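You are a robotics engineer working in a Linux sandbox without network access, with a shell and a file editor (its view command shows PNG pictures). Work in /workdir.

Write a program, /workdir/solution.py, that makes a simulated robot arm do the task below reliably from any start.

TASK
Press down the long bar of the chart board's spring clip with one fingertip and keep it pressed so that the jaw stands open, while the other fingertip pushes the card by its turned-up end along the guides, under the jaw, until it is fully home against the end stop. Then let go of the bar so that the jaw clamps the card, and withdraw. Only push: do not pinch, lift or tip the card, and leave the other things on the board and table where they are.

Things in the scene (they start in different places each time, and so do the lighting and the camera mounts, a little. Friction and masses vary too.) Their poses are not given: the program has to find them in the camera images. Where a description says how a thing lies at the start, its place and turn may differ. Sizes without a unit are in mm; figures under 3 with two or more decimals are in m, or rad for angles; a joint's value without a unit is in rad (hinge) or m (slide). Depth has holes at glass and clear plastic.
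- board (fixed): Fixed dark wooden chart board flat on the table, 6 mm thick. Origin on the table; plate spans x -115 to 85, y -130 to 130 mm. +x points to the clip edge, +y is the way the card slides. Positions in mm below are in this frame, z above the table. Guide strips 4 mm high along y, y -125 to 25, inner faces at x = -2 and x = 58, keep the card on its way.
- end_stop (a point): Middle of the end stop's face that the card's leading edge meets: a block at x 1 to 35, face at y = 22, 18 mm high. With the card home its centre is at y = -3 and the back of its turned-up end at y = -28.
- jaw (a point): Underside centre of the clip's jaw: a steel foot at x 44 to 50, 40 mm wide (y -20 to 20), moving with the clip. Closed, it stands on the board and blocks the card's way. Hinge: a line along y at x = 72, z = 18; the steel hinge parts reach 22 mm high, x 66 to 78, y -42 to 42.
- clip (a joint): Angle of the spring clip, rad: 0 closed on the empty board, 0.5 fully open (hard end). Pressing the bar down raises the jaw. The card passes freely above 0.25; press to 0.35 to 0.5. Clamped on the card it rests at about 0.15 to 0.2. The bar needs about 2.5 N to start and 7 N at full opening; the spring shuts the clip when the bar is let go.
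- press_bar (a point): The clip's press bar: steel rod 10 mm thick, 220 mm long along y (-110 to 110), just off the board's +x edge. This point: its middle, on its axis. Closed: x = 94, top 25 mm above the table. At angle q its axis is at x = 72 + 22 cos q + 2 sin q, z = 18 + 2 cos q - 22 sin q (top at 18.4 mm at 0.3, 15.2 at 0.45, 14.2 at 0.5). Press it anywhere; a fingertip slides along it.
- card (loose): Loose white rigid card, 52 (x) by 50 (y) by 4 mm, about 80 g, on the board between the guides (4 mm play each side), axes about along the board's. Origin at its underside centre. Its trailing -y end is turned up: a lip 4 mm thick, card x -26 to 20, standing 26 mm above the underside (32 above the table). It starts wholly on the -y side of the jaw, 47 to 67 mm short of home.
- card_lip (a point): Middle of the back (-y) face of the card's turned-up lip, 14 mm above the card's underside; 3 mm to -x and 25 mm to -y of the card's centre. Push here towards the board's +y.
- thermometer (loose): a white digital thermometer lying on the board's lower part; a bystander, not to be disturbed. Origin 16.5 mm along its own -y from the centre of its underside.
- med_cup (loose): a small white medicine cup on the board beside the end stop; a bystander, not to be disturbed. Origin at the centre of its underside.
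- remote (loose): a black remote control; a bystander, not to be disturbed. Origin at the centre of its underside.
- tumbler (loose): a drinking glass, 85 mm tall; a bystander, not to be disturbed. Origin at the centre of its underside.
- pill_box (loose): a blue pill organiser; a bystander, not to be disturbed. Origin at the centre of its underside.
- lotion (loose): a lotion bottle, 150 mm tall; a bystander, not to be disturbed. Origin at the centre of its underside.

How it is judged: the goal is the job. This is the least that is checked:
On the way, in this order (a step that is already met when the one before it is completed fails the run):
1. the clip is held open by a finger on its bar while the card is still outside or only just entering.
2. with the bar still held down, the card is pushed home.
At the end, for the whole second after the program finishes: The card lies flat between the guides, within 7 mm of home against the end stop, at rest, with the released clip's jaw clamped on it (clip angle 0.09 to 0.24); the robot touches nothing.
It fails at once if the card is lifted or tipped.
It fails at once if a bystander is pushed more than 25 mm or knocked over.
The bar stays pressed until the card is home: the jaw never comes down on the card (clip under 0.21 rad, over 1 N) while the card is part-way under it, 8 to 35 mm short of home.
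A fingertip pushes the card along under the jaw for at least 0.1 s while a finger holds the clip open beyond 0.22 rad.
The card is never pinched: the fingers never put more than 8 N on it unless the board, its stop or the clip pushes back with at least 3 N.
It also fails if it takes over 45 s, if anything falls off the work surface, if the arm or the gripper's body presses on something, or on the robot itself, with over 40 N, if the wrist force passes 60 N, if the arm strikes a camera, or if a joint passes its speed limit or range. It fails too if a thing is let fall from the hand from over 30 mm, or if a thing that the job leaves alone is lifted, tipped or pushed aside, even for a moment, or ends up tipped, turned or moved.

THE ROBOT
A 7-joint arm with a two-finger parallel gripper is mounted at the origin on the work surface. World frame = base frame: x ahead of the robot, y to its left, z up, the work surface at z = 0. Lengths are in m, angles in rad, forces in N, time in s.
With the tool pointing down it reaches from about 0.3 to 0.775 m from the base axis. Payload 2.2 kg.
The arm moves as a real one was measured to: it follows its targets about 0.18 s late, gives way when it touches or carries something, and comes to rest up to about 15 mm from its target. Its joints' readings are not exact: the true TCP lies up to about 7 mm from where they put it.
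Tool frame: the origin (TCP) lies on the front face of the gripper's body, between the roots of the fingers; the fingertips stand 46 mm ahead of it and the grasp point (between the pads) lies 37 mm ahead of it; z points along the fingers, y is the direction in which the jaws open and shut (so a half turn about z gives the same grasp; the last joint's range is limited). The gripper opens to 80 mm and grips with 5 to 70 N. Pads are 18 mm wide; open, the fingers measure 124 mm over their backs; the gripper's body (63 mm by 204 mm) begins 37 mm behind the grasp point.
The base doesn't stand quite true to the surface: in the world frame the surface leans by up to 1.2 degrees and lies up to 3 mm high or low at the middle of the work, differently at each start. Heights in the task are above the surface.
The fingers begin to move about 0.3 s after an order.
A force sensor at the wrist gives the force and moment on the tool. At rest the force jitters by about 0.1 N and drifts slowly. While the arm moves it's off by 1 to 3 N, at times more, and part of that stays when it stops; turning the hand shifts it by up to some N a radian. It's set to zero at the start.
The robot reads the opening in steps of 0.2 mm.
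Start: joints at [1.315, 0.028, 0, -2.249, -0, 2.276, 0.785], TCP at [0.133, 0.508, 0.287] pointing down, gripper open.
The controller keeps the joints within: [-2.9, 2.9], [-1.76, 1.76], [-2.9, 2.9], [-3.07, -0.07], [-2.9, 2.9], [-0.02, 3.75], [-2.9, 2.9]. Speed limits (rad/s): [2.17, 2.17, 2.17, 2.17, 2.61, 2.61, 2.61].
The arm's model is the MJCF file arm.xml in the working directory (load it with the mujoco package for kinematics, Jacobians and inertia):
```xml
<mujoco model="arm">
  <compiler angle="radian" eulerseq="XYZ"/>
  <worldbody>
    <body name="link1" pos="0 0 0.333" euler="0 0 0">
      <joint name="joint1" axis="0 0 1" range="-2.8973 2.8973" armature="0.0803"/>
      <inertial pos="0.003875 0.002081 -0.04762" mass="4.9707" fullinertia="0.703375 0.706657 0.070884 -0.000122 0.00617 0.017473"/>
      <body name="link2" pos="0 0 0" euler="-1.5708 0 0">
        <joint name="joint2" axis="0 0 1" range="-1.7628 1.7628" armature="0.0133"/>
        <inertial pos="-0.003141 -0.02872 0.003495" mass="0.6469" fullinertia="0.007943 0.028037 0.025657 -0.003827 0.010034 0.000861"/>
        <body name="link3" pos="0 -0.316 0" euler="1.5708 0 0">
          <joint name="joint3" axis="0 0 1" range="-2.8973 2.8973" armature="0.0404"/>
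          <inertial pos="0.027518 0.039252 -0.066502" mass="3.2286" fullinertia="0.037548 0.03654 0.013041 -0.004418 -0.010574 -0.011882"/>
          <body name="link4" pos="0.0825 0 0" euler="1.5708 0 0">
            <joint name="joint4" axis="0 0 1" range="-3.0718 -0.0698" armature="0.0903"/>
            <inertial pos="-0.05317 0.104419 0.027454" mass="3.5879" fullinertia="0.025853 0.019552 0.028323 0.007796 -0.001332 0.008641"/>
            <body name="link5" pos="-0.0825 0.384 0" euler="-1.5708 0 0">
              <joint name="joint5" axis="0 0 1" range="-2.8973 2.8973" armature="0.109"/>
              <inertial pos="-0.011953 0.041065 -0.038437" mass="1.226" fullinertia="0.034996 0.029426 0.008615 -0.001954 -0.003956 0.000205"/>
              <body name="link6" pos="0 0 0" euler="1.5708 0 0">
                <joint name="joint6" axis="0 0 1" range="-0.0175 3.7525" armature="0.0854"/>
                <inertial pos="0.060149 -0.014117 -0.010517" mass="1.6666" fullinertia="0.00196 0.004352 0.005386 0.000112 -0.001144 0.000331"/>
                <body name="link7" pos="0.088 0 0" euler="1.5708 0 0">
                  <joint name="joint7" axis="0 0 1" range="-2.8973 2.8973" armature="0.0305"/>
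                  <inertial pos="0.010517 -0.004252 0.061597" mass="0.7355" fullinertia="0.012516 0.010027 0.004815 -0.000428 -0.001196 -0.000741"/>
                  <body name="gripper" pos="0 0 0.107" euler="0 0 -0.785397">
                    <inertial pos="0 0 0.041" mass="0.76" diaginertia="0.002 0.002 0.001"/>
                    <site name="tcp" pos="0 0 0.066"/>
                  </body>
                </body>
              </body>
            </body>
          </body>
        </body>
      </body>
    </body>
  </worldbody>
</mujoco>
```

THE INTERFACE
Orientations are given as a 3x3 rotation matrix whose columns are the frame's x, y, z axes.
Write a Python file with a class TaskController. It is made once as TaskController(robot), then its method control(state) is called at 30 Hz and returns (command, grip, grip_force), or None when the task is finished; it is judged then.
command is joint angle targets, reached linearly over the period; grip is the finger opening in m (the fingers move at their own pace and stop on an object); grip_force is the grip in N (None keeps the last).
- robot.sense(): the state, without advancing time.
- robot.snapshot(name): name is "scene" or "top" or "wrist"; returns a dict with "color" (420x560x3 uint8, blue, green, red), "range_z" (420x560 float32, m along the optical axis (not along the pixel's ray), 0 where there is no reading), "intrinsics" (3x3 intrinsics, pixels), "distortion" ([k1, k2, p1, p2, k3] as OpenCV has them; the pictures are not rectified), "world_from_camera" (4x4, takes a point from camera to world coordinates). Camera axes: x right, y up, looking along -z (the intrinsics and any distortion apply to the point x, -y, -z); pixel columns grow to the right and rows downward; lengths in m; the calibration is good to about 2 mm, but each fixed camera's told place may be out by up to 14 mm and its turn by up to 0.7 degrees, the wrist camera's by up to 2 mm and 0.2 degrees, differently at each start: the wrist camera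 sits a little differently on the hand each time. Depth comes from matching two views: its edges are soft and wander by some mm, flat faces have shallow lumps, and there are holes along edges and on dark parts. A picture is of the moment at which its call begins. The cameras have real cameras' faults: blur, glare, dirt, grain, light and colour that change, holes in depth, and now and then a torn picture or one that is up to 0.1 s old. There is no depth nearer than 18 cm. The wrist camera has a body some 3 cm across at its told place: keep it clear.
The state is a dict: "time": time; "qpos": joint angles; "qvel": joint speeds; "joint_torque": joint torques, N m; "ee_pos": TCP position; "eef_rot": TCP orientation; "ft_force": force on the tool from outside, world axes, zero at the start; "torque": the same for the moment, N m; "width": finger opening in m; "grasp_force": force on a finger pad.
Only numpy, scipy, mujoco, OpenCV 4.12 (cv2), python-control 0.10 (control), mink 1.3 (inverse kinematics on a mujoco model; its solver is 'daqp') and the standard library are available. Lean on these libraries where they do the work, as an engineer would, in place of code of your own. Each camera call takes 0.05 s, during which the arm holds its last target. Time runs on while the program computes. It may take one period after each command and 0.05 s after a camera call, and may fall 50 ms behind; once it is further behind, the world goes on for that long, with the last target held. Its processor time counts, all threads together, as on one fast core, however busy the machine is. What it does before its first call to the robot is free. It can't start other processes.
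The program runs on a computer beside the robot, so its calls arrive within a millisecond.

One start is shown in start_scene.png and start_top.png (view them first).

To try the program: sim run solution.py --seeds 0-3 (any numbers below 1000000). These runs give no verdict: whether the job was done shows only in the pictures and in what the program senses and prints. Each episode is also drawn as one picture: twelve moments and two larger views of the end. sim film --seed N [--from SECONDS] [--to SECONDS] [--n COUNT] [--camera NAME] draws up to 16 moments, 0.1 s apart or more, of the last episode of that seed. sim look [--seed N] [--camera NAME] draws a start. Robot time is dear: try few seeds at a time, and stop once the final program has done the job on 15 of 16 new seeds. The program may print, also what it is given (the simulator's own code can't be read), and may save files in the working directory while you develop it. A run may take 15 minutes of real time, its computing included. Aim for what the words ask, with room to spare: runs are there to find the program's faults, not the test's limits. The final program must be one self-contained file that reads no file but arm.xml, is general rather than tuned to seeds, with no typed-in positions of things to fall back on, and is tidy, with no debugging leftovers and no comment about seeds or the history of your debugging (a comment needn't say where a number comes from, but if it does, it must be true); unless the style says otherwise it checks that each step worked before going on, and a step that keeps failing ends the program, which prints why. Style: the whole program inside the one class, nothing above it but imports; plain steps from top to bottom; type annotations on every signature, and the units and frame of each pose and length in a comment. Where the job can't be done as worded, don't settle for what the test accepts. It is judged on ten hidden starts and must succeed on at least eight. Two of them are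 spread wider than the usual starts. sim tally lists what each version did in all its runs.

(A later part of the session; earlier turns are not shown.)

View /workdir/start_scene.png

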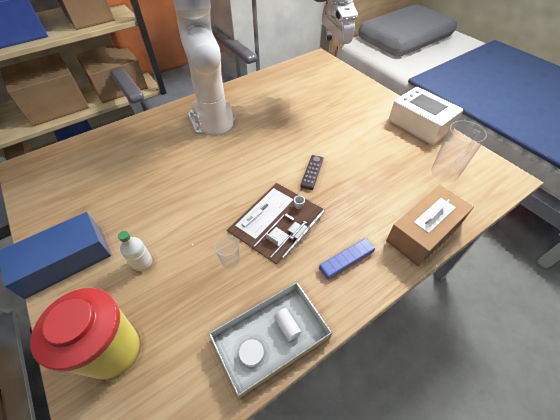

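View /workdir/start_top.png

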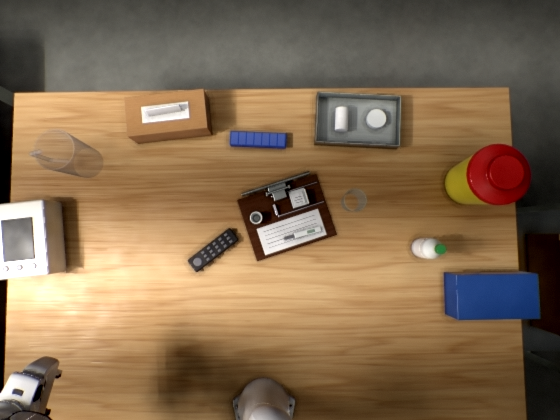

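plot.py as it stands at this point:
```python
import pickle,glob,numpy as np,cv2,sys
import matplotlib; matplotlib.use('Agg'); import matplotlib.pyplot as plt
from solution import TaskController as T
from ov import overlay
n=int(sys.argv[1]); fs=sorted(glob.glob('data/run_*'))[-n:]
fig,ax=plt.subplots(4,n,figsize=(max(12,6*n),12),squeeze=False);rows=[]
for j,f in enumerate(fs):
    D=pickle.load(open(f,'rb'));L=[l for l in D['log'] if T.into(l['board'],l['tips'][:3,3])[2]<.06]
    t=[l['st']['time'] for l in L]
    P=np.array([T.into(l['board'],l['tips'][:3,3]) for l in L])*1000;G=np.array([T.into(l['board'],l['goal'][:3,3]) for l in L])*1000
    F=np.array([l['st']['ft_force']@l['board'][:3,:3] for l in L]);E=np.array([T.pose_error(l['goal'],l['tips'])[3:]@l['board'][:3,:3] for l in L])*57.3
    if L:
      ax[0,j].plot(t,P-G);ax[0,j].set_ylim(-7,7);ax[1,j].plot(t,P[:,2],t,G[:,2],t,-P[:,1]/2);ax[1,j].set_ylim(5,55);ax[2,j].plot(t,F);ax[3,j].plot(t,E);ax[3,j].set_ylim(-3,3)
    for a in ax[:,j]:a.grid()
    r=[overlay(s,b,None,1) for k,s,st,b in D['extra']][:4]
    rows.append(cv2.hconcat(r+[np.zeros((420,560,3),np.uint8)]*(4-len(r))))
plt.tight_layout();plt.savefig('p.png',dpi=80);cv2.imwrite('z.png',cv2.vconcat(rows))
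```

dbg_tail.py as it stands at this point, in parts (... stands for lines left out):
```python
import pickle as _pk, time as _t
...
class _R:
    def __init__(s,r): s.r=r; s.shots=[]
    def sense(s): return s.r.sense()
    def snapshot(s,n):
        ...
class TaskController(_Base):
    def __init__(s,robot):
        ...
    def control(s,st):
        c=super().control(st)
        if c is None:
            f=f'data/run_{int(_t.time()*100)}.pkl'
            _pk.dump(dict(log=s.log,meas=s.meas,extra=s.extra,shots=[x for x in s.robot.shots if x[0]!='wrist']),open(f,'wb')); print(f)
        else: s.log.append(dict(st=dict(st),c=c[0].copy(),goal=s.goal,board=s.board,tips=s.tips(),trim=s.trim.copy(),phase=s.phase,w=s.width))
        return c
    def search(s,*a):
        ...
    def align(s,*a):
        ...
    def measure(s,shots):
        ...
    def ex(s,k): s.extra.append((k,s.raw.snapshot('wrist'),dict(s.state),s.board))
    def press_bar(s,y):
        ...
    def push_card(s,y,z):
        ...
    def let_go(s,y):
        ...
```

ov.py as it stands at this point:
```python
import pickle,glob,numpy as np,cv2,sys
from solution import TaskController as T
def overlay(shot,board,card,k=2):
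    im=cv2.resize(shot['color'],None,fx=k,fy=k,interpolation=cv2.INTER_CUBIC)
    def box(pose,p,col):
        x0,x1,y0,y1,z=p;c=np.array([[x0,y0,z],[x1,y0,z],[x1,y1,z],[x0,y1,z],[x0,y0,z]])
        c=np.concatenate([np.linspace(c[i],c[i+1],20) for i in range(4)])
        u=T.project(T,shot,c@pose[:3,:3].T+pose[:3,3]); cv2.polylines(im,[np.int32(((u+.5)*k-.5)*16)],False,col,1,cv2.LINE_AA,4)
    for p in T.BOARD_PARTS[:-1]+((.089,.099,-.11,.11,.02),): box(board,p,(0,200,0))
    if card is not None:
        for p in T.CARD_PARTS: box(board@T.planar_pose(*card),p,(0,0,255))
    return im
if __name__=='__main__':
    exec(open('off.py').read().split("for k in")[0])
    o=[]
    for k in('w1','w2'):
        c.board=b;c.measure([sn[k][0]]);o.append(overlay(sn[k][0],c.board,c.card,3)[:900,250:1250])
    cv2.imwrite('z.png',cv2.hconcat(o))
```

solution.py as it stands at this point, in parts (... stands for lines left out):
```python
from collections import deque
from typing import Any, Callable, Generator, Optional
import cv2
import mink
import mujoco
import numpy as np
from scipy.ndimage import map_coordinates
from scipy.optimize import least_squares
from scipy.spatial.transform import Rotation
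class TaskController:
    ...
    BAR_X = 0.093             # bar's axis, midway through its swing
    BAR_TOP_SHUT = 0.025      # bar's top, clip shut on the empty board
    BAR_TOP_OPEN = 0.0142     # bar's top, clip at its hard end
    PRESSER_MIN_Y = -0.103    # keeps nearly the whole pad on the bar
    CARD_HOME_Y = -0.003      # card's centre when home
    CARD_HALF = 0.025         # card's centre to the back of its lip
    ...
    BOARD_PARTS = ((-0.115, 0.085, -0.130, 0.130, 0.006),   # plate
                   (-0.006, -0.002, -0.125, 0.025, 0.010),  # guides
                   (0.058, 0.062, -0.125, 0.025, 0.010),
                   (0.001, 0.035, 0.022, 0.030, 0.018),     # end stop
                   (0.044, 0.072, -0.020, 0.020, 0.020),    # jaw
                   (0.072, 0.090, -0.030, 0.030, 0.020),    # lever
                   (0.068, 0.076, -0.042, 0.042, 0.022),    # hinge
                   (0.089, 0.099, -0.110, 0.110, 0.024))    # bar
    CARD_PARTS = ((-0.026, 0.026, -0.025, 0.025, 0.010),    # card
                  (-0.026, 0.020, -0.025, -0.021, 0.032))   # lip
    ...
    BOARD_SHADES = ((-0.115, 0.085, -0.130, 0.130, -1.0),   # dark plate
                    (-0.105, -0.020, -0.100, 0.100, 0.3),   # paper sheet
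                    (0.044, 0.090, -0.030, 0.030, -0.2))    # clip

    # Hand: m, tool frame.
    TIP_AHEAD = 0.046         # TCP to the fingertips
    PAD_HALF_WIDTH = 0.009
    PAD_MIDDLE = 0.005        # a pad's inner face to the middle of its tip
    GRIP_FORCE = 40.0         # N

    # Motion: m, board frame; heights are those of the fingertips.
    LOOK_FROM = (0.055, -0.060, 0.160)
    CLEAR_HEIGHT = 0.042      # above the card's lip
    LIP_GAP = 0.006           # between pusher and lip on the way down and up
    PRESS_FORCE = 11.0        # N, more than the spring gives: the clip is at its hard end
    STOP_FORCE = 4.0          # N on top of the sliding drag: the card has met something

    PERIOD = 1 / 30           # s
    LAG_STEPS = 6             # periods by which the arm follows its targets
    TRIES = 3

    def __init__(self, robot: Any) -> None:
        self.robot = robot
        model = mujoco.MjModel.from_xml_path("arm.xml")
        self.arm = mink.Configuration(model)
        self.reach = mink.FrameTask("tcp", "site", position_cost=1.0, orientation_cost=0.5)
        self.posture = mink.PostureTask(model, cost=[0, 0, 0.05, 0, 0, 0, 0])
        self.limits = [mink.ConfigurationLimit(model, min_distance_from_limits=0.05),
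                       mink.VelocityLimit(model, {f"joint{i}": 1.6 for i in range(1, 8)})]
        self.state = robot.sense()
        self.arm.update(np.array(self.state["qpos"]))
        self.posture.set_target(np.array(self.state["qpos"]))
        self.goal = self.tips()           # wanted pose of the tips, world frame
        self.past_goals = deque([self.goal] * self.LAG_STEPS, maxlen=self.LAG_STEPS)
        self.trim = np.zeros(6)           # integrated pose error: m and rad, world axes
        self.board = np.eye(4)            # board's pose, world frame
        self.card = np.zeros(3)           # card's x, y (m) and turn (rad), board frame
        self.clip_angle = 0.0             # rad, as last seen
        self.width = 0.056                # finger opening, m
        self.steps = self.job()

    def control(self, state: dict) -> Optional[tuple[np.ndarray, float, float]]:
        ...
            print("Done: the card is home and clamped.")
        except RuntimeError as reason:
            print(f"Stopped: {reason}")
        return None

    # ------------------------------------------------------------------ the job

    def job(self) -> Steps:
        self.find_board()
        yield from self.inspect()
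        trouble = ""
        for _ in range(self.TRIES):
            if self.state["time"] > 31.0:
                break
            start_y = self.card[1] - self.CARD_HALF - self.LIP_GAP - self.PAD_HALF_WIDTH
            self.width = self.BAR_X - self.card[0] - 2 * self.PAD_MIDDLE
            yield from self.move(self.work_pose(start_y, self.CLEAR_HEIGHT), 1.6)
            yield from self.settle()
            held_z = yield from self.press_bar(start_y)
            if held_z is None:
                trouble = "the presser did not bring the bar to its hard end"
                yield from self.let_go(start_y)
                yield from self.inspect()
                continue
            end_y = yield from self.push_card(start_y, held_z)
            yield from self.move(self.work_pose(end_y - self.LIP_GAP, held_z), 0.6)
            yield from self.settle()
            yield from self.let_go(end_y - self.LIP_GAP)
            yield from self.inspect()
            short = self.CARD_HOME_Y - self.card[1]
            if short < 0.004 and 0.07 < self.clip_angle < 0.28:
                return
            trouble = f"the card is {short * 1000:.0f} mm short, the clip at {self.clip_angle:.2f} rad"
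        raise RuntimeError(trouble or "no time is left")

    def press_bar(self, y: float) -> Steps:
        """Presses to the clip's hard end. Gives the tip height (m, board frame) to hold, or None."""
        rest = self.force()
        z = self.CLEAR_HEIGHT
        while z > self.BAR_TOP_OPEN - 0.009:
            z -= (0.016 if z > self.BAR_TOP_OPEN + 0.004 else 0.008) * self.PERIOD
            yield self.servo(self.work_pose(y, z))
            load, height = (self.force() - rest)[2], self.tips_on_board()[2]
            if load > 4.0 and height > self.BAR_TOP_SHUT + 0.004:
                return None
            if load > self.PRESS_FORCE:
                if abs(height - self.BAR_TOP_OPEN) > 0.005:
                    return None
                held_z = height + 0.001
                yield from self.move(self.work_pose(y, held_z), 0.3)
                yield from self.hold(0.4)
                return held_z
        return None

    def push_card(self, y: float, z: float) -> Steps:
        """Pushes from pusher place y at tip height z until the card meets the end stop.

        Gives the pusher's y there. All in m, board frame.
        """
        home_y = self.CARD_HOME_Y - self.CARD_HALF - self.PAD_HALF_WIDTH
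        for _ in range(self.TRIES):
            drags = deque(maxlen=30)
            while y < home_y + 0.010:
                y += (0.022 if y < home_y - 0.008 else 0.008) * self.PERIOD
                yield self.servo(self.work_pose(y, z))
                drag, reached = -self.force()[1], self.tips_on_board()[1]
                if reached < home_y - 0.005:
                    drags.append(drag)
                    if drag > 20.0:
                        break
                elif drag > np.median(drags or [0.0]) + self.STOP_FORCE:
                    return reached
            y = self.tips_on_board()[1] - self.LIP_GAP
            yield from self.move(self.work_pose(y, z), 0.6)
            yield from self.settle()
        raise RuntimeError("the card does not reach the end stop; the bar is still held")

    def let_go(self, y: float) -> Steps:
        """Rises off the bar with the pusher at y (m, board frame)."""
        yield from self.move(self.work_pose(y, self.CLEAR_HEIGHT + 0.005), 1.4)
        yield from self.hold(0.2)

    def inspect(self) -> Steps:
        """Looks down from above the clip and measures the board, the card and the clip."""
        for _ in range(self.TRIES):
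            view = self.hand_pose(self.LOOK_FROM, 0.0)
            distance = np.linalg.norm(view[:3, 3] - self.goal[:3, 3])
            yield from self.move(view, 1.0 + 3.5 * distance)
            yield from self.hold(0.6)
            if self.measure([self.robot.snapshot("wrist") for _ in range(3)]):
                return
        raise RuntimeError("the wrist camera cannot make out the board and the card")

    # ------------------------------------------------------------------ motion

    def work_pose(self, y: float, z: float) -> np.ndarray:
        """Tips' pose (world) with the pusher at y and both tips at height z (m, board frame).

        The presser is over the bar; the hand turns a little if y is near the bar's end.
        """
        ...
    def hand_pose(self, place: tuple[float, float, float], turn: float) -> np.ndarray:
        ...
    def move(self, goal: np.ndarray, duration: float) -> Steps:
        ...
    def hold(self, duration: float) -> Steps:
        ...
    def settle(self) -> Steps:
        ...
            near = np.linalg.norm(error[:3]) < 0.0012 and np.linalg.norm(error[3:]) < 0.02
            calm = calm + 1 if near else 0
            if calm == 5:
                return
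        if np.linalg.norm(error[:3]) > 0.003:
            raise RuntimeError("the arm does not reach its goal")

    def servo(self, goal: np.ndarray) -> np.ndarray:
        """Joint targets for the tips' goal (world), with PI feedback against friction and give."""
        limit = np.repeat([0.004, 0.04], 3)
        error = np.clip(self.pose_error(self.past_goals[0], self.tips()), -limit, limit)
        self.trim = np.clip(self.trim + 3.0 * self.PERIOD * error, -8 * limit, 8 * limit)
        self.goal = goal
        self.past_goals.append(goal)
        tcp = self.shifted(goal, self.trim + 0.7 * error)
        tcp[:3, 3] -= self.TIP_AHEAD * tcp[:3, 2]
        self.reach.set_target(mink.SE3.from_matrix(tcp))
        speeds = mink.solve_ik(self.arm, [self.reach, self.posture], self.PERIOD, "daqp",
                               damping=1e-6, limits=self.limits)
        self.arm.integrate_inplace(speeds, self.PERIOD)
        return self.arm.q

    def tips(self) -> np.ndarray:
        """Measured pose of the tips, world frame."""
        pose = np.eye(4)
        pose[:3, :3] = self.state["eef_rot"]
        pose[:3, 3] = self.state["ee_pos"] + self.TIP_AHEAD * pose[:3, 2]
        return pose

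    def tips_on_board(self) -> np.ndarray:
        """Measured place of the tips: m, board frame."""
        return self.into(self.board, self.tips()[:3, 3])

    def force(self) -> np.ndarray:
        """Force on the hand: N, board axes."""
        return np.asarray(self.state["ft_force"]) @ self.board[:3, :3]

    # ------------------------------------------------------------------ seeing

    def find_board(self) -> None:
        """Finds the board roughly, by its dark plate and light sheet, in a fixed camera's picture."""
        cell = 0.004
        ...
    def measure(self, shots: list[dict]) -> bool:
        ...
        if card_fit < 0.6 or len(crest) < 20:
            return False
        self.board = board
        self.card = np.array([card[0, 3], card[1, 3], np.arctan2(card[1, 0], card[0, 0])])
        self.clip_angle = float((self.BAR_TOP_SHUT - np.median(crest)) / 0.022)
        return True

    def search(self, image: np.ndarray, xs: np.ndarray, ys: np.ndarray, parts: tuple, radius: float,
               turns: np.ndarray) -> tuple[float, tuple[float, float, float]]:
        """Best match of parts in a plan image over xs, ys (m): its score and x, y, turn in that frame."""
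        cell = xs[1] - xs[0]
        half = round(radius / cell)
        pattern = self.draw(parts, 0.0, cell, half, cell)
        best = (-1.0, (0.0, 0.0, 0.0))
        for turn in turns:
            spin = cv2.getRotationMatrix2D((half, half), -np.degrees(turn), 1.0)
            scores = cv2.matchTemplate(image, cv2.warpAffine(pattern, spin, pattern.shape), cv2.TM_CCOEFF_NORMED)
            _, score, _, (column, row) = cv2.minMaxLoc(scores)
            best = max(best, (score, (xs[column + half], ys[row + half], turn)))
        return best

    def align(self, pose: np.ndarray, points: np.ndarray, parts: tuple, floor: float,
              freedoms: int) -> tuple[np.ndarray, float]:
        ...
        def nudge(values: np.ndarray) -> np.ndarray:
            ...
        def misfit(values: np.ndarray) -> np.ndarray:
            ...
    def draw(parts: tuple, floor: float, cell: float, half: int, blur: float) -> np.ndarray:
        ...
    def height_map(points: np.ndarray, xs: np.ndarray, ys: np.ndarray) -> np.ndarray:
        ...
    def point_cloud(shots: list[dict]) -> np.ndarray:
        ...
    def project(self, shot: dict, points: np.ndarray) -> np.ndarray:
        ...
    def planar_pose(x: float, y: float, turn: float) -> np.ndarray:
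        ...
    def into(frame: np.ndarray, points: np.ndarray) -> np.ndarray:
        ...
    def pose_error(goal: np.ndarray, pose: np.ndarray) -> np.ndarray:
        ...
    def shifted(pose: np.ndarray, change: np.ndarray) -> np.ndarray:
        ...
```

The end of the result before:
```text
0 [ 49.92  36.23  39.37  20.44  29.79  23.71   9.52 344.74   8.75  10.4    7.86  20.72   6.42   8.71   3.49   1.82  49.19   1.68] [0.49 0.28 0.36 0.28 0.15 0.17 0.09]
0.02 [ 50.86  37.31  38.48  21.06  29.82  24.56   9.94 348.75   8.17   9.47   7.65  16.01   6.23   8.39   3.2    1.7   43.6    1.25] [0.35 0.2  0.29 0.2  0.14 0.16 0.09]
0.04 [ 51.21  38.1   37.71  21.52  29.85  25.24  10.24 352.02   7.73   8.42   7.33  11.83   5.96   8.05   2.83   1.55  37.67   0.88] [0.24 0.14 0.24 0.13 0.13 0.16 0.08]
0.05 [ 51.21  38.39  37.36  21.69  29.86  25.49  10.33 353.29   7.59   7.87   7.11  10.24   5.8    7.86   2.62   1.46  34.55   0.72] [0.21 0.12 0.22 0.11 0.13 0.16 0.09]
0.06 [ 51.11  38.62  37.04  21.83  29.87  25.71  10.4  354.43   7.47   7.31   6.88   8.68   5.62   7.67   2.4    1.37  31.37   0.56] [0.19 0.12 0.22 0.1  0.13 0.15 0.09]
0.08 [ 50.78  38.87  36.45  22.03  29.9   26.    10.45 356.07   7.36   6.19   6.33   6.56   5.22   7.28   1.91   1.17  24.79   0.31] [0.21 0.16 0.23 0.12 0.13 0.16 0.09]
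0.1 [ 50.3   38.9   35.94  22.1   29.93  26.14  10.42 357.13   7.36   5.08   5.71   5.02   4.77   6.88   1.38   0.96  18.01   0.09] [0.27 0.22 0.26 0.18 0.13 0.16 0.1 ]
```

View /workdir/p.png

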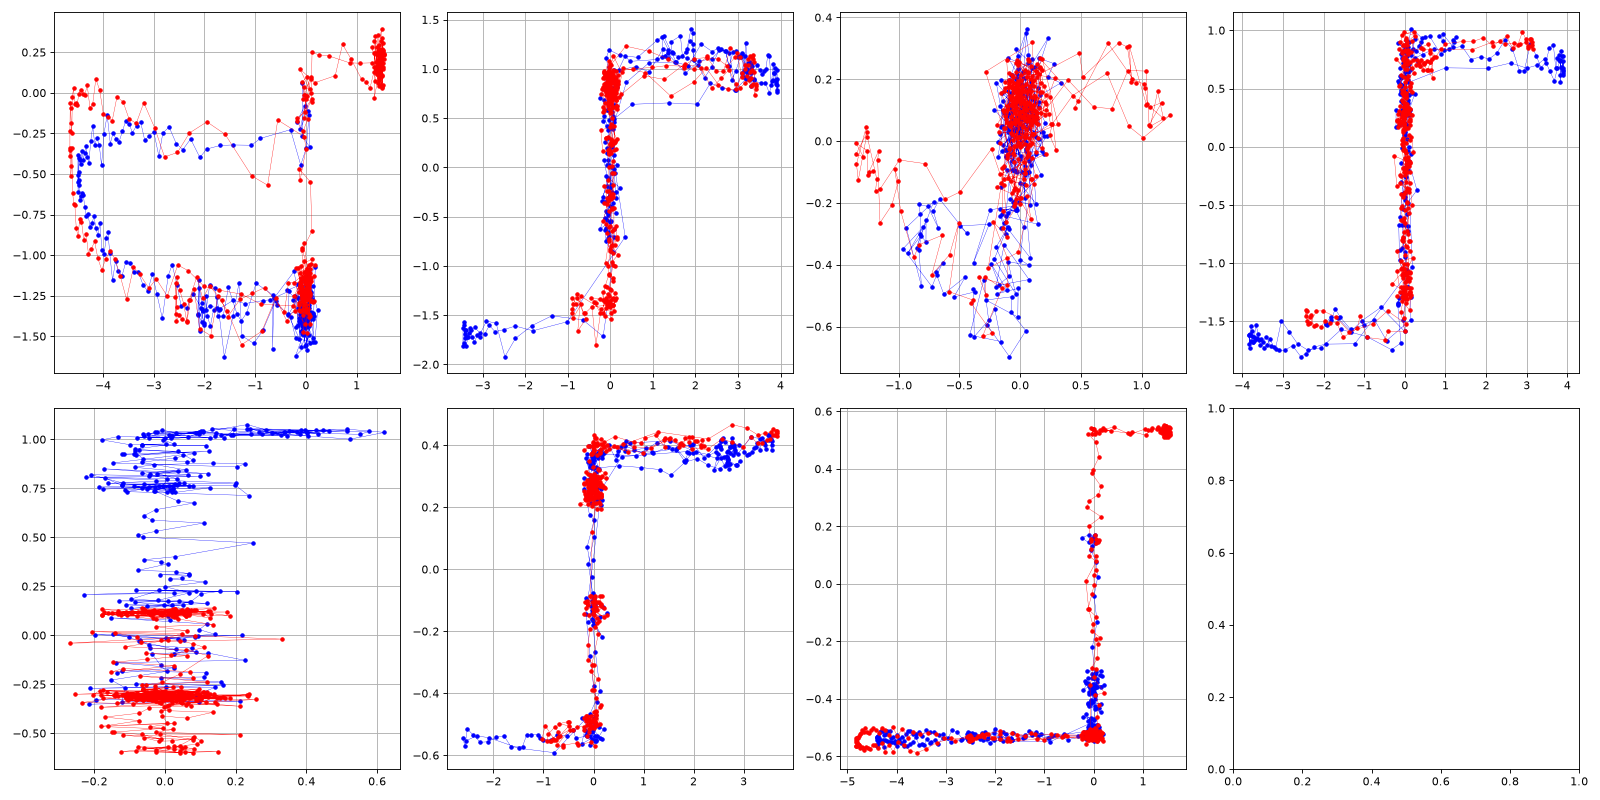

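```bash
cd /workdir; python3 - <<'E'
s=open('solution.py').read()
def rep(a,b):
    global s
    assert s.count(a)==1,a
    s=s.replace(a,b)
def between(a,b,new):
    global s
    i=s.index(a);j=s.index(b);s=s[:i]+new+s[j:]
rep("    PAD_MIDDLE = 0.005        # a pad's inner face to the middle of its tip","    PAD_MIDDLE = 0.006        # a pad's inner face to the middle of its fingertip")
rep("PRESS_FORCE = 11.0 ","PRESS_FORCE = 10.0 ")
rep("""    PERIOD = 1 / 30 ""","""    # The arm acts as joint springs plus a spring at the TCP, with dry friction in its joints.
    JOINT_STIFFNESS = np.array([51.0, 38.0, 37.0, 22.0, 30.0, 26.0, 10.0])  # N m/rad
    TCP_STIFFNESS = np.repeat([355.0, 7.5], 3)                              # N/m, N m/rad
    JOINT_FRICTION = np.array([0.7, 1.15, 0.3, 1.05, 0.85, 0.4, 0.45])      # N m
    P_GAIN = np.repeat([600.0, 10.0], 3)                                    # N/m, N m/rad
    I_GAIN = np.repeat([2500.0, 50.0], 3)                                   # the same per s

    PERIOD = 1 / 30 """)
rep("""        self.trim = np.zeros(6)           # integrated pose error: m and rad, world axes
""","""        self.effort = np.zeros(6)         # integral action: N and N m at the tips, world axes
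        self.rubbing = np.zeros(7)        # each joint's friction as a share of its full size
""")
between("    def servo(","    def tips(",'''    def servo(self, goal: np.ndarray) -> np.ndarray:
        """Joint targets for the tips' goal (world), offset to overcome friction and load."""
        tcp = goal.copy()
        tcp[:3, 3] -= self.TIP_AHEAD * goal[:3, 2]
        self.reach.set_target(mink.SE3.from_matrix(tcp))
        speeds = mink.solve_ik(self.arm, [self.reach, self.posture], self.PERIOD, "daqp",
                               damping=1e-6, limits=self.limits)
        self.arm.integrate_inplace(speeds, self.PERIOD)
        self.rubbing = np.clip(self.rubbing + speeds * self.PERIOD / 0.001, -1, 1)

        limit = np.repeat([0.004, 0.04], 3)
        error = np.clip(self.pose_error(self.past_goals[0], self.tips()), -limit, limit)
        self.goal = goal
        self.past_goals.append(goal)
        most = np.repeat([16.0, 2.0], 3)
        self.effort = np.clip(self.effort + self.I_GAIN * error * self.PERIOD, -most, most)

        at_tcp, at_tips = self.jacobian(tcp[:3, 3]), self.jacobian(goal[:3, 3])
        torque = at_tips.T @ (self.effort + self.P_GAIN * error) + self.JOINT_FRICTION * self.rubbing
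        stiffness = np.diag(self.JOINT_STIFFNESS) + at_tcp.T @ np.diag(self.TCP_STIFFNESS) @ at_tcp
        return self.arm.q + np.linalg.solve(stiffness, torque)

    def jacobian(self, point: np.ndarray) -> np.ndarray:
        """6x7 Jacobian, world axes, of the hand's point that lies at point (m, world frame)."""
        jacobian = np.zeros((6, 7))
        mujoco.mj_jac(self.arm.model, self.arm.data, jacobian[:3], jacobian[3:], point,
                      self.arm.model.body("gripper").id)
        return jacobian

''')
open('solution.py','w').write(s)
E
sed -i 's/trim=s.trim.copy()/trim=s.effort.copy()/' dbg_tail.py
cat > mysim.py <<'E'
# Offline stand-in (identified arm + simple clip/card), no vision, for servo tuning only
import numpy as np,mujoco,sys,collections,importlib
import matplotlib; matplotlib.use('Agg'); import matplotlib.pyplot as plt
from solution import TaskController as T
def run(seed,over={}):
    r=np.random.default_rng(seed);bx,by,yaw=r.uniform(.42,.58),r.uniform(-.12,.12),r.uniform(-.5,.5);mu=r.uniform(.6,1.1);cy=-.003-r.uniform(.047,.067)
    x=open('arm.xml').read()
    x=x.replace('<site name="tcp" pos="0 0 0.066"/>','<site name="tcp" pos="0 0 0.066"/>'+''.join(f'<geom name="f{i}" type="box" size=".009 .006 .02" pos="0 {s*.0325} .092" friction="{mu}" contype="2" conaffinity="1"/>' for i,s in enumerate((1,-1))))
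    B=T.planar_pose(bx,by,yaw);c=B@[.028,cy,.0061,1]
    x=x.replace('</worldbody>',f'''<body pos="{bx} {by} 0" euler="0 0 {yaw}"><geom type="box" size=".1 .13 .003" pos="-.015 0 .003" friction=".4"/><geom type="box" size=".017 .004 .006" pos=".018 .026 .012" friction=".4"/>
    <geom type="box" size=".002 .075 .002" pos="-.004 -.05 .008" friction=".3"/><geom type="box" size=".002 .075 .002" pos=".06 -.05 .008" friction=".3"/>
    <body pos=".072 0 .018"><joint name="clip" axis="0 1 0" range="0 .5" stiffness=".17" springref="-.32" damping=".004" armature="2e-4" solreflimit=".004 1"/><geom type="capsule" size=".005" fromto=".022 -.105 .002 .022 .105 .002" mass=".01" friction=".3" contype="0" conaffinity="2"/></body></body>
    <body name="card" pos="{c[0]} {c[1]} {c[2]}" euler="0 0 {yaw}"><freejoint/><geom type="box" size=".026 .025 .002" pos="0 0 .002" mass=".07" friction=".4"/><geom type="box" size=".023 .002 .011" pos="-.003 -.023 .015" mass=".01" friction=".4"/></body></worldbody>
    <option timestep=".001" cone="elliptic" impratio="10" integrator="implicitfast" noslip_iterations="3"/>''').replace('<worldbody>','<default><geom solref=".004 1"/></default><worldbody>')
    m=mujoco.MjModel.from_xml_string(x);d=mujoco.MjData(m)
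    m.dof_frictionloss[:7]=np.array([.75,1.3,.35,1.2,1.,.48,.53])*r.uniform(.7,1.3,7);bias=r.uniform(-.4,.4,7)*[1,1,1,1,.2,.2,.05]
    d.qpos[:7]=[1.315,.028,0,-2.249,0,2.276,.785];mujoco.mj_forward(m,d)
    Kq=np.array([51,38.6,37,22,30,25.7,10.4]);Dq=np.array([7.3,6.9,8.7,5.6,7.7,2.4,1.4]);Kx=np.repeat([354,7.5],3);Dx=np.repeat([31,.56],3);m.dof_damping[:7]=Dq
    gb=m.body('gripper').id;F=np.zeros(3);off=r.normal(0,.5,3)
    def st(): return dict(time=d.time,qpos=d.qpos[:7].copy(),qvel=d.qvel[:7].copy(),ee_pos=d.site_xpos[0].copy(),eef_rot=d.site_xmat[0].reshape(3,3).copy(),ft_force=F+off+r.normal(0,.15,3))
    class R:
        def sense(s):return st()
    err=np.r_[r.uniform(-.001,.001,1),r.uniform(-.002,.002,2)]
    class C(T):
        def find_board(s): s.board=B.copy();s.board[:3,3]+=B[:3,:3]@err
        def measure(s,sh): s.card=np.r_[T.into(B,d.qpos[8:11])[:2],0];s.card[0]=.028;s.clip_angle=.18;return True
        def sight(s): return np.zeros(3)
    R.snapshot=lambda s,n:None
    for k,v in over.items():setattr(C,k,v)
    c=C(R());prev=d.qpos[:7].copy();buf=collections.deque([prev]*55,maxlen=55);L=[];J=np.zeros((6,m.nv))
    while d.time<45:
        o=c.control(st())
        if o is None:break
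        for i in range(33):
            buf.append(prev+(o[0]-prev)*(i+1)/33);mujoco.mj_jacSite(m,d,J[:3],J[3:],0);j=J[:,:7];e=buf[0]-d.qpos[:7]
            d.qfrc_applied[:7]=Kq*e+j.T@(Kx*(j@e)-Dx*(j@d.qvel[:7]))+d.qfrc_bias[:7]+bias;mujoco.mj_step(m,d)
            if i%4==0: mujoco.mj_rnePostConstraint(m,d);F+=.2*(d.cfrc_ext[gb,3:]-F)
        prev=o[0];p=c.tips_on_board();g=T.into(c.board,c.goal[:3,3])
        if p[2]<.05:L.append(np.r_[d.time,(p-g)*1000,F@B[:3,:3],d.qpos[7],T.into(B,d.qpos[8:11])[1]*1000,np.degrees(np.arccos(min(1,d.xmat[m.body('card').id][8])))])
    return np.array(L)
if __name__=='__main__':
    from multiprocessing import Pool
    Ls=Pool(4).map(run,range(12));fig,ax=plt.subplots(3,5,figsize=(24,11))
    for j,L in enumerate(Ls):
        mv=(L[:,8]>L[0,8]+.5)&(L[:,8]<-4);on=L[:,7]>.1
        print(j,'t %.1f card %.1f minclip %.2f maxx %.1f maxFx %.1f Fy %.1f Fz %.1f tip %.1f'%(L[-1,0],L[-1,8],L[mv,7].min() if mv.any() else -1,abs(L[on,1]).max(),abs(L[:,4]).max(),abs(L[:,5]).max(),L[:,6].max(),L[:,9].max()))
        if j<5:
            ax[0,j].plot(L[:,0],L[:,1:4]);ax[0,j].set_ylim(-10,8);ax[1,j].plot(L[:,0],L[:,4:7]);ax[2,j].plot(L[:,0],L[:,7],L[:,0],-L[:,8]/100)
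    for a in ax.ravel():a.grid()
    plt.tight_layout();plt.savefig('p.png',dpi=80)
E
time python3 mysim.py
```

View /workdir/p.png

```text
Done: the card is home and clamped.
Done: the card is home and clamped.
Done: the card is home and clamped.
Done: the card is home and clamped.
Done: the card is home and clamped.
Done: the card is home and clamped.
Done: the card is home and clamped.
Done: the card is home and clamped.
Done: the card is home and clamped.
Done: the card is home and clamped.
Done: the card is home and clamped.
Done: the card is home and clamped.
0 t 16.9 card -3.0 minclip 0.37 maxx 3.5 maxFx 4.7 Fy 10.4 Fz 16.6 tip 0.5
1 t 17.0 card -3.0 minclip 0.40 maxx 2.4 maxFx 5.7 Fy 14.2 Fz 16.8 tip 0.3
2 t 20.8 card -3.0 minclip 0.44 maxx 3.2 maxFx 6.7 Fy 10.5 Fz 14.9 tip 0.2
3 t 19.8 card -3.0 minclip 0.44 maxx 2.4 maxFx 4.7 Fy 13.2 Fz 15.1 tip 0.3
4 t 21.2 card -3.0 minclip 0.46 maxx 2.2 maxFx 4.8 Fy 11.3 Fz 14.7 tip 0.4
5 t 20.5 card -3.0 minclip 0.38 maxx 1.2 maxFx 8.6 Fy 11.0 Fz 14.5 tip 0.3
6 t 20.2 card -3.0 minclip 0.42 maxx 0.9 maxFx 5.4 Fy 12.0 Fz 16.0 tip 0.1
7 t 19.5 card -3.0 minclip 0.43 maxx 2.1 maxFx 4.9 Fy 11.7 Fz 14.9 tip 0.2
8 t 19.3 card -3.0 minclip 0.45 maxx 2.5 maxFx 8.8 Fy 14.4 Fz 16.8 tip 0.5
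9 t 19.0 card -3.0 minclip 0.43 maxx 3.5 maxFx 7.4 Fy 12.8 Fz 14.2 tip 0.6
10 t 19.3 card -3.0 minclip 0.45 maxx 2.3 maxFx 5.3 Fy 11.0 Fz 14.7 tip 0.5
11 t 18.2 card -3.0 minclip 0.44 maxx 1.7 maxFx 4.3 Fy 10.7 Fz 16.0 tip 0.2

real	0m5.130s
user	0m13.484s
sys	0m0.227s
```

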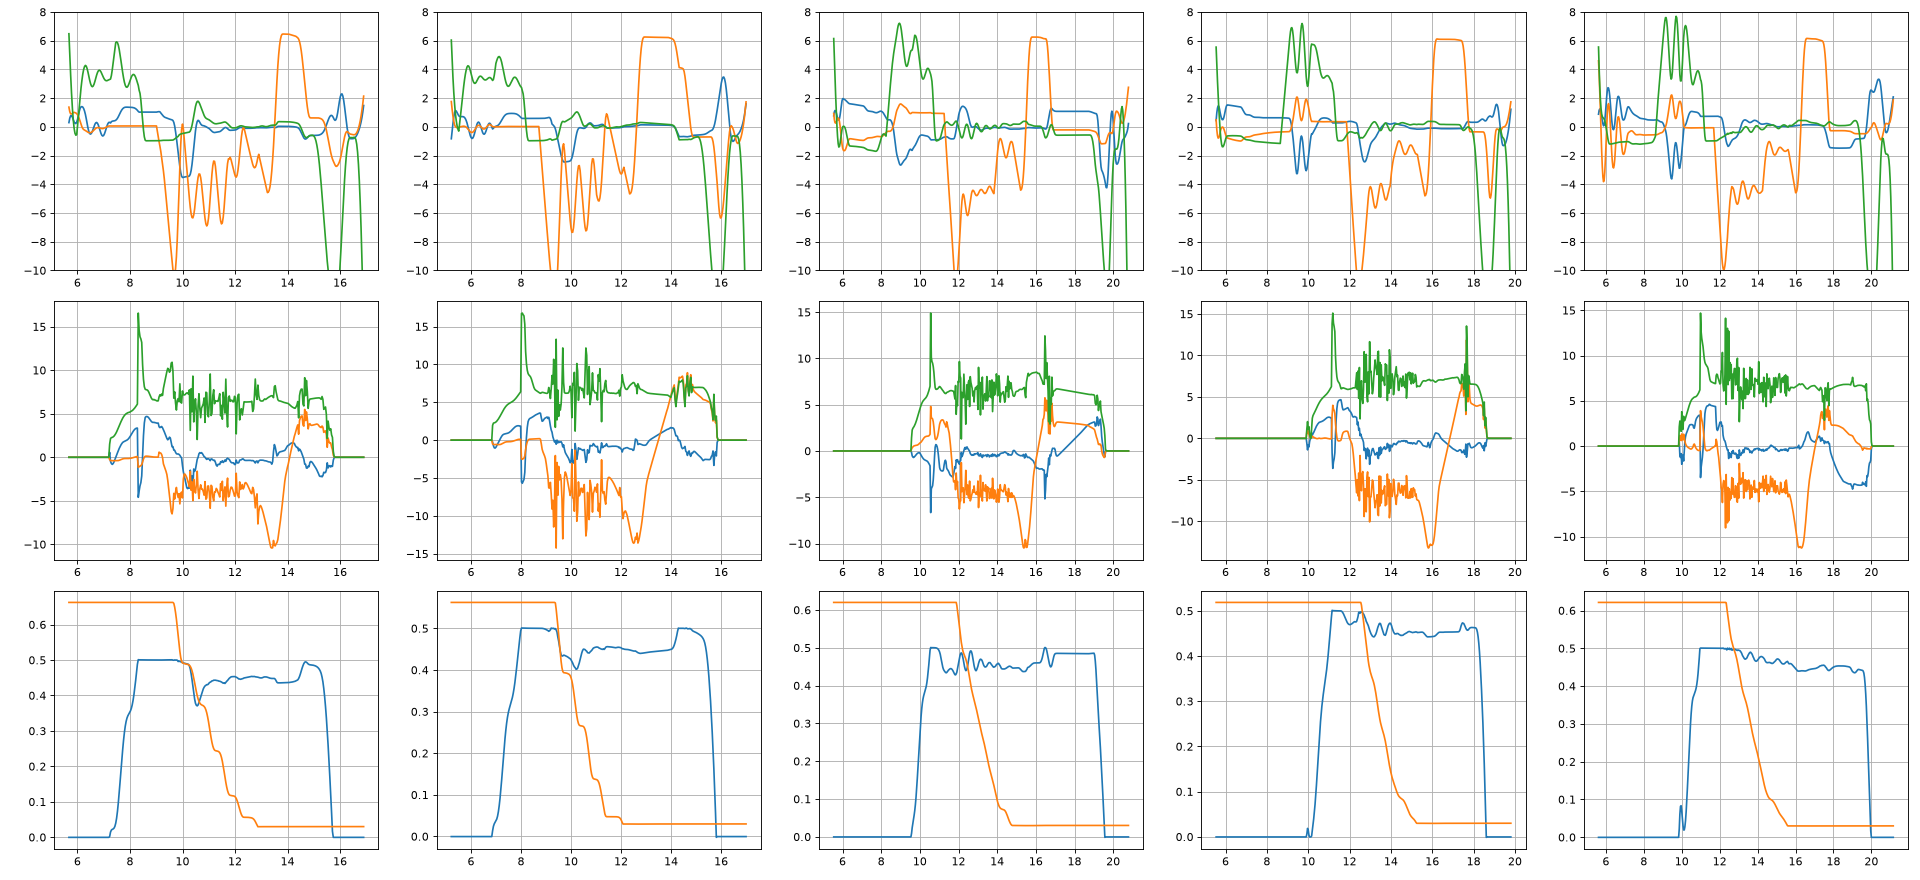

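```bash
cd /workdir; cat > ed.py <<'E'
s=open('solution.py').read()
def rep(a,b):
    global s
    assert s.count(a)==1,a
    s=s.replace(a,b)
def between(a,b,new):
    global s
    i=s.index(a);j=s.index(b,i);s=s[:i]+new+s[j:]
def save(): open('solution.py','w').write(s)
E
python3 - <<'E'
from ed import *
rep("""# the same per s
""","""# the same per s
    D_GAIN = 30.0                                                           # N s/m
    YIELD_RATE = 3.0                                                        # 1/s
""")
rep("""        at_tcp, at_tips = self.jacobian(tcp[:3, 3]), self.jacobian(goal[:3, 3])
        torque = at_tips.T @ (self.effort + self.P_GAIN * error) + self.JOINT_FRICTION * self.rubbing
""","""        at_tcp, at_tips = self.jacobian(tcp[:3, 3]), self.jacobian(goal[:3, 3])
        wrench = self.effort + self.P_GAIN * error
        wrench[:3] += self.D_GAIN * (late_velocity - at_tips[:3] @ self.state["qvel"])
        torque = at_tips.T @ wrench + self.JOINT_FRICTION * self.rubbing
""")
rep("""        self.goal = goal
        self.past""","""        late_velocity = (self.past_goals[1][:3, 3] - self.past_goals[0][:3, 3]) / self.PERIOD
        self.goal = goal
        self.past""")
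rep("""                yield from self.hold(0.4)
""","""                yield from self.relax(rest)
""")
rep("""    def push_card(""",'''    def relax(self, rest: np.ndarray) -> Steps:
        """Gives way to the force across the bar, which would throw the presser off once it slides.

        rest is the force reading without contact (N, board axes).
        """
        for _ in range(24):
            across = (self.force() - rest)[0] * self.board[:3, 0]
            self.effort[:3] += self.YIELD_RATE * across * self.PERIOD
            yield self.servo(self.goal)

    def push_card(''')
save()
E
cat > tune.py <<'E'
import numpy as np,itertools,io,contextlib
from mysim import run
from multiprocessing import Pool
def f(a):
    P,I,D,s=a
    with contextlib.redirect_stdout(io.StringIO()):
        L=run(s,dict(P_GAIN=np.repeat([P,P/60],3),I_GAIN=np.repeat([I,I/50],3),D_GAIN=D))
    mv=(L[:,8]>L[0,8]+.5)&(L[:,8]<-4);on=L[:,7]>.1
    if not mv.any(): return [0,0,9,9,9,0,0]
    return [L[-1,0],L[mv,7].min(),abs(L[mv,1]).max(),abs(L[on,1]).max(),np.diff(L[mv,8]).std()*30,L[-1,8],L[:,9].max()]
np.set_printoptions(precision=2,suppress=True,linewidth=200)
p=Pool(4)
for P,I,D in itertools.product((0,250,500),(1200,2000),(0,30,60)):
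    r=np.array(p.map(f,[(P,I,D,s) for s in range(12)]));print(P,I,D,r.mean(0),r[:,1].min().round(2),r[:,2:4].max(0),r[:,5].min().round(1))
E
python3 tune.py
```

```text
0 1200 0 [21.85  0.38  2.55  3.07  9.68 -3.01  0.66] 0.29 [4.27 4.27] -3.0
0 1200 30 [21.14  0.41  2.37  2.71  9.17 -3.01  0.68] 0.33 [3.98 3.98] -3.0
0 1200 60 [21.15  0.43  2.23  2.53  8.85 -3.01  0.76] 0.36 [4.14 4.14] -3.0
0 2000 0 [21.03  0.4   2.88  3.29 12.27 -3.01  0.28] 0.31 [4.77 4.77] -3.1
0 2000 30 [21.12  0.4   2.92  3.14 10.59 -3.01  0.17] 0.3 [4.32 4.32] -3.0
0 2000 60 [21.07  0.42  2.6   2.96 10.22 -3.03  0.24] 0.37 [4.56 4.56] -3.2
250 1200 0 [21.13  0.41  1.36  1.95  9.21 -3.    0.37] 0.34 [2.4 2.4] -3.0
250 1200 30 [20.84  0.42  1.3   1.77  8.66 -3.    0.36] 0.37 [2.45 2.45] -3.0
250 1200 60 [20.45  0.44  1.33  1.58  8.26 -3.    0.35] 0.38 [2.38 2.38] -3.0
250 2000 0 [21.32  0.41  1.85  2.25 10.51 -3.    0.25] 0.33 [2.92 2.92] -3.0
250 2000 30 [20.86  0.42  1.58  1.89  9.51 -3.    0.2 ] 0.36 [2.91 2.91] -3.0
250 2000 60 [20.4   0.43  1.47  1.78  9.22 -3.    0.17] 0.38 [2.84 2.84] -3.0
500 1200 0 [20.99  0.43  1.03  1.29  8.85 -3.    0.32] 0.38 [1.75 2.06] -3.0
500 1200 30 [20.52  0.43  1.06  1.35  7.76 -3.    0.26] 0.38 [2.11 2.11] -3.0
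500 1200 60 [19.54  0.44  1.2   1.36  7.66 -3.    0.25] 0.41 [2.17 2.17] -3.0
500 2000 0 [20.39  0.43  1.18  1.45 11.78 -3.    0.28] 0.37 [2.18 2.2 ] -3.0
500 2000 30 [19.68  0.43  1.03  1.34  8.69 -3.    0.22] 0.4 [2.07 2.07] -3.0
500 2000 60 [19.46  0.44  1.09  1.36  8.34 -3.    0.19] 0.42 [2.05 2.05] -3.0
```

```bash
cd /workdir; python3 - <<'E'
from ed import *
rep("[600.0, 10.0]","[500.0, 8.0]");rep("[2500.0, 50.0]","[1600.0, 35.0]");rep("D_GAIN = 30.0","D_GAIN = 55.0")
between("    def job(","    def press_bar(",'''    def job(self) -> Steps:
        self.find_board()
        yield from self.inspect()
        trouble = "no time is left"
        for _ in range(self.TRIES):
            if self.state["time"] > self.LAST_START:
                break
            y = yield from self.line_up()
            z = yield from self.press_bar(y)
            if z is not None:
                y = yield from self.push_card(y, z)
                y = yield from self.back_off(y, z)
            yield from self.let_go(y)
            yield from self.inspect()
            short = self.CARD_HOME_Y - self.card[1]
            if short < 0.003 and 0.07 < self.clip_angle < 0.28:
                return
            trouble = ("the presser did not bring the bar to its hard end" if z is None else
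                       f"the card is {short * 1000:.0f} mm short, the clip at {self.clip_angle:.2f} rad")
        raise RuntimeError(trouble)

    def line_up(self) -> Steps:
        """Brings the presser over the bar and the pusher behind the lip. Gives its y (m, board frame)."""
        y = self.card[1] - self.CARD_HALF - self.LIP_GAP - self.PAD_HALF_WIDTH
        self.width = self.BAR_X - self.card[0] - 2 * self.PAD_MIDDLE
        yield from self.move(self.work_pose(y, self.CLEAR_HEIGHT), 1.8)
        yield from self.hold(0.6)
        self.board = self.shifted(self.board, np.append(self.board[:3, :3] @ self.sight(), np.zeros(3)))
        yield from self.move(self.work_pose(y, self.CLEAR_HEIGHT), 0.5)
        yield from self.settle()
        return y

''')
between("    def push_card(","    def let_go(",'''    def push_card(self, y: float, z: float) -> Steps:
        """Pushes from pusher place y at tip height z until the card meets the end stop.

        Gives the pusher's y there, or where the presser lost the bar. All in m, board frame.
        """
        home_y = self.CARD_HOME_Y - self.CARD_HALF - self.PAD_HALF_WIDTH
        for _ in range(self.TRIES):
            forces, places, sliding_drag = deque(maxlen=8), deque(maxlen=8), deque([0.0], maxlen=30)
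            while y < home_y + 0.014:
                y += (0.020 if y < home_y - 0.006 else 0.008) * self.PERIOD
                yield self.servo(self.work_pose(y, z))
                forces.append(self.force())
                places.append(self.tips_on_board()[1])
                drag, load = -np.mean(forces, axis=0)[1], np.mean(forces, axis=0)[2]
                stalled = len(places) == places.maxlen and places[-1] - places[0] < 0.0006
                if load < 1.5:
                    return places[-1]
                if places[-1] < home_y - 0.005:
                    sliding_drag.append(drag)
                    if drag > 14.0:
                        break
                elif stalled and drag > np.median(sliding_drag) + self.STOP_FORCE:
                    return places[-1]
            if places[-1] > home_y - 0.005:
                return places[-1]
            y = yield from self.back_off(places[-1], z)
        raise RuntimeError("the card jams short of the end stop; the bar is still held")

    def back_off(self, y: float, z: float) -> Steps:
        """Slides the pusher clear of the lip at y, so that it cannot lift it. Gives its new y.

        z is the tip height to keep. All in m, board frame.
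        """
        yield from self.move(self.work_pose(y - self.LIP_GAP, z), 0.4)
        for _ in range(90):
            if self.tips_on_board()[1] < y - self.LIP_GAP / 2:
                return y - self.LIP_GAP
            yield self.servo(self.goal)
        raise RuntimeError("the pusher does not come away from the lip")

''')
rep("STOP_FORCE = 4.0 ","STOP_FORCE = 3.0 ")
rep("""    TRIES = 3
""","""    TRIES = 3
    LAST_START = 28.0         # s, a later try would overrun the time limit
""")
rep("""    def search(""",'''    def sight(self) -> np.ndarray:
        """How far (m, board axes) the board lies from where it is thought to be, seen from close up.

        The joints' reading error changes on the way down, and there is no depth this near:
        the outer edge of the clip-side guide gives x, the card's leading edge gives y.
        """
        card = self.planar_pose(*self.card)
        guide_edge = np.linspace((0.062, -0.118, 0.010), (0.062, -0.050, 0.010), 25)
        card_edge = np.linspace((-0.020, 0.025, 0.010), (0.008, 0.025, 0.010), 25) @ card[:3, :3].T + card[:3, 3]
        shots = [self.robot.snapshot("wrist") for _ in range(3)]
        return sum(axis * np.median([self.edge_shift(shot, edge, axis) for shot in shots])
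                   for edge, axis in zip((guide_edge, card_edge), np.eye(3)))

    def edge_shift(self, shot: dict, edge: np.ndarray, outward: np.ndarray) -> float:
        """Shift (m) along outward of a light part's edge against the dark plate; 0 if none shows.

        edge holds points (m) along its expected place; edge and outward are in the board frame.
        """
        step, near, far = 0.00025, 3, 32  # m between samples; samples to either side of the edge
        offsets = np.arange(-32 - near, 32 + far + 1) * step
        points = (edge + offsets[:, None, None] * outward).reshape(-1, 3)
        pixels = self.project(shot, points @ self.board[:3, :3].T + self.board[:3, 3])
        grey = cv2.cvtColor(shot["color"], cv2.COLOR_BGR2GRAY).astype(np.float32)
        samples = cv2.remap(grey, pixels.reshape(len(offsets), -1, 2), None, cv2.INTER_LINEAR,
                            borderMode=cv2.BORDER_REPLICATE)
        profile = samples.mean(axis=1)
        contrast, shift = max((profile[i - near] - profile[i + near:i + far].max(), offsets[i])
                              for i in range(near, len(offsets) - far))
        return float(shift) if contrast > 12.0 else 0.0

    def search(''')
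save()
E
python3 - <<'E'
s=open('/workdir/dbg_tail.py').read()
s+='''    def edge_shift(s,*a):
        r=super().edge_shift(*a); s.es.append(round(r*1000,2)); return r
    def sight(s):
        s.es=[]; r=super().sight(); print('  sight',s.es); return r
'''
open('/workdir/dbg_tail.py','w').write(s)
s=open('/workdir/ov.py').read()
s=s.replace("        u=T.project(","        c=c[(c[:,0]>-.02)&(c[:,1]<.06)] if k==1 else c\n        u=T.project(").replace("for p in T.BOARD_PARTS[:-1]+","for p in T.BOARD_PARTS[(1 if k==1 else 0):-1]+")
open('/workdir/ov.py','w').write(s)
E
python3 mysim.py | tail -12; cat solution.py dbg_tail.py > dev.py; sim run dev.py --seeds 0; python3 plot.py 1
```

View /workdir/z.png

View /workdir/p.png

```text
0 t 18.8 card -3.0 minclip 0.44 maxx 1.0 maxFx 6.6 Fy 9.7 Fz 15.8 tip 0.2
1 t 19.0 card -3.0 minclip 0.44 maxx 1.0 maxFx 6.6 Fy 16.1 Fz 17.1 tip 0.1
2 t 21.2 card -3.0 minclip 0.43 maxx 1.5 maxFx 5.3 Fy 10.0 Fz 12.4 tip 0.2
3 t 21.5 card -3.0 minclip 0.45 maxx 1.3 maxFx 7.2 Fy 12.3 Fz 15.4 tip 0.2
4 t 19.1 card -3.0 minclip 0.46 maxx 1.7 maxFx 5.1 Fy 10.8 Fz 14.0 tip 0.4
5 t 18.7 card -3.0 minclip 0.42 maxx 1.1 maxFx 5.9 Fy 10.7 Fz 14.1 tip 0.1
6 t 19.6 card -3.0 minclip 0.43 maxx 1.1 maxFx 5.4 Fy 10.2 Fz 14.3 tip 0.0
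7 t 18.4 card -3.0 minclip 0.45 maxx 1.4 maxFx 4.5 Fy 10.8 Fz 12.2 tip 0.1
8 t 19.2 card -3.0 minclip 0.45 maxx 1.7 maxFx 6.2 Fy 15.0 Fz 15.6 tip 0.7
9 t 19.9 card -3.0 minclip 0.44 maxx 0.8 maxFx 5.5 Fy 13.7 Fz 14.7 tip 0.3
10 t 21.6 card -3.0 minclip 0.45 maxx 1.2 maxFx 6.8 Fy 10.4 Fz 13.4 tip 0.3
11 t 18.2 card -3.0 minclip 0.43 maxx 1.6 maxFx 5.6 Fy 10.1 Fz 14.5 tip 0.2
seed 0: ran (23.12 s, 0.15 s of it while the program computed)
  peaks (forces smoothed over 0.04 s; joint_speed as a share of its limit): {'wrist_N': 14.66, 'joint_speed': 0.4}
  printed:
      search 0.73 [ 0.53   0.044 -0.419]
      search 0.78 [ 0.    -0.01   0.035]
      measure t=4.1 True [0.96, 0.86] board [525.6  36.9   6. ] card [ 29.9 -52.2   1.2] clip 0.010
      sight [-2.25, -2.25, -2.25, 3.0, 3.0, 3.0]
      press y=-92.2 0.012936242337094297
      push end -36.4
      search 0.78 [ 0.002 -0.006  0.   ]
      measure t=21.6 True [0.91, 0.84] board [525.6  36.8   6. ] card [30.  -3.8 -0.7] clip 0.169
    Done: the card is home and clamped.
    data/run_179921467218.pkl
seed 0 drawn, picture: /workdir/pics/film_3_0.png
1 run
```

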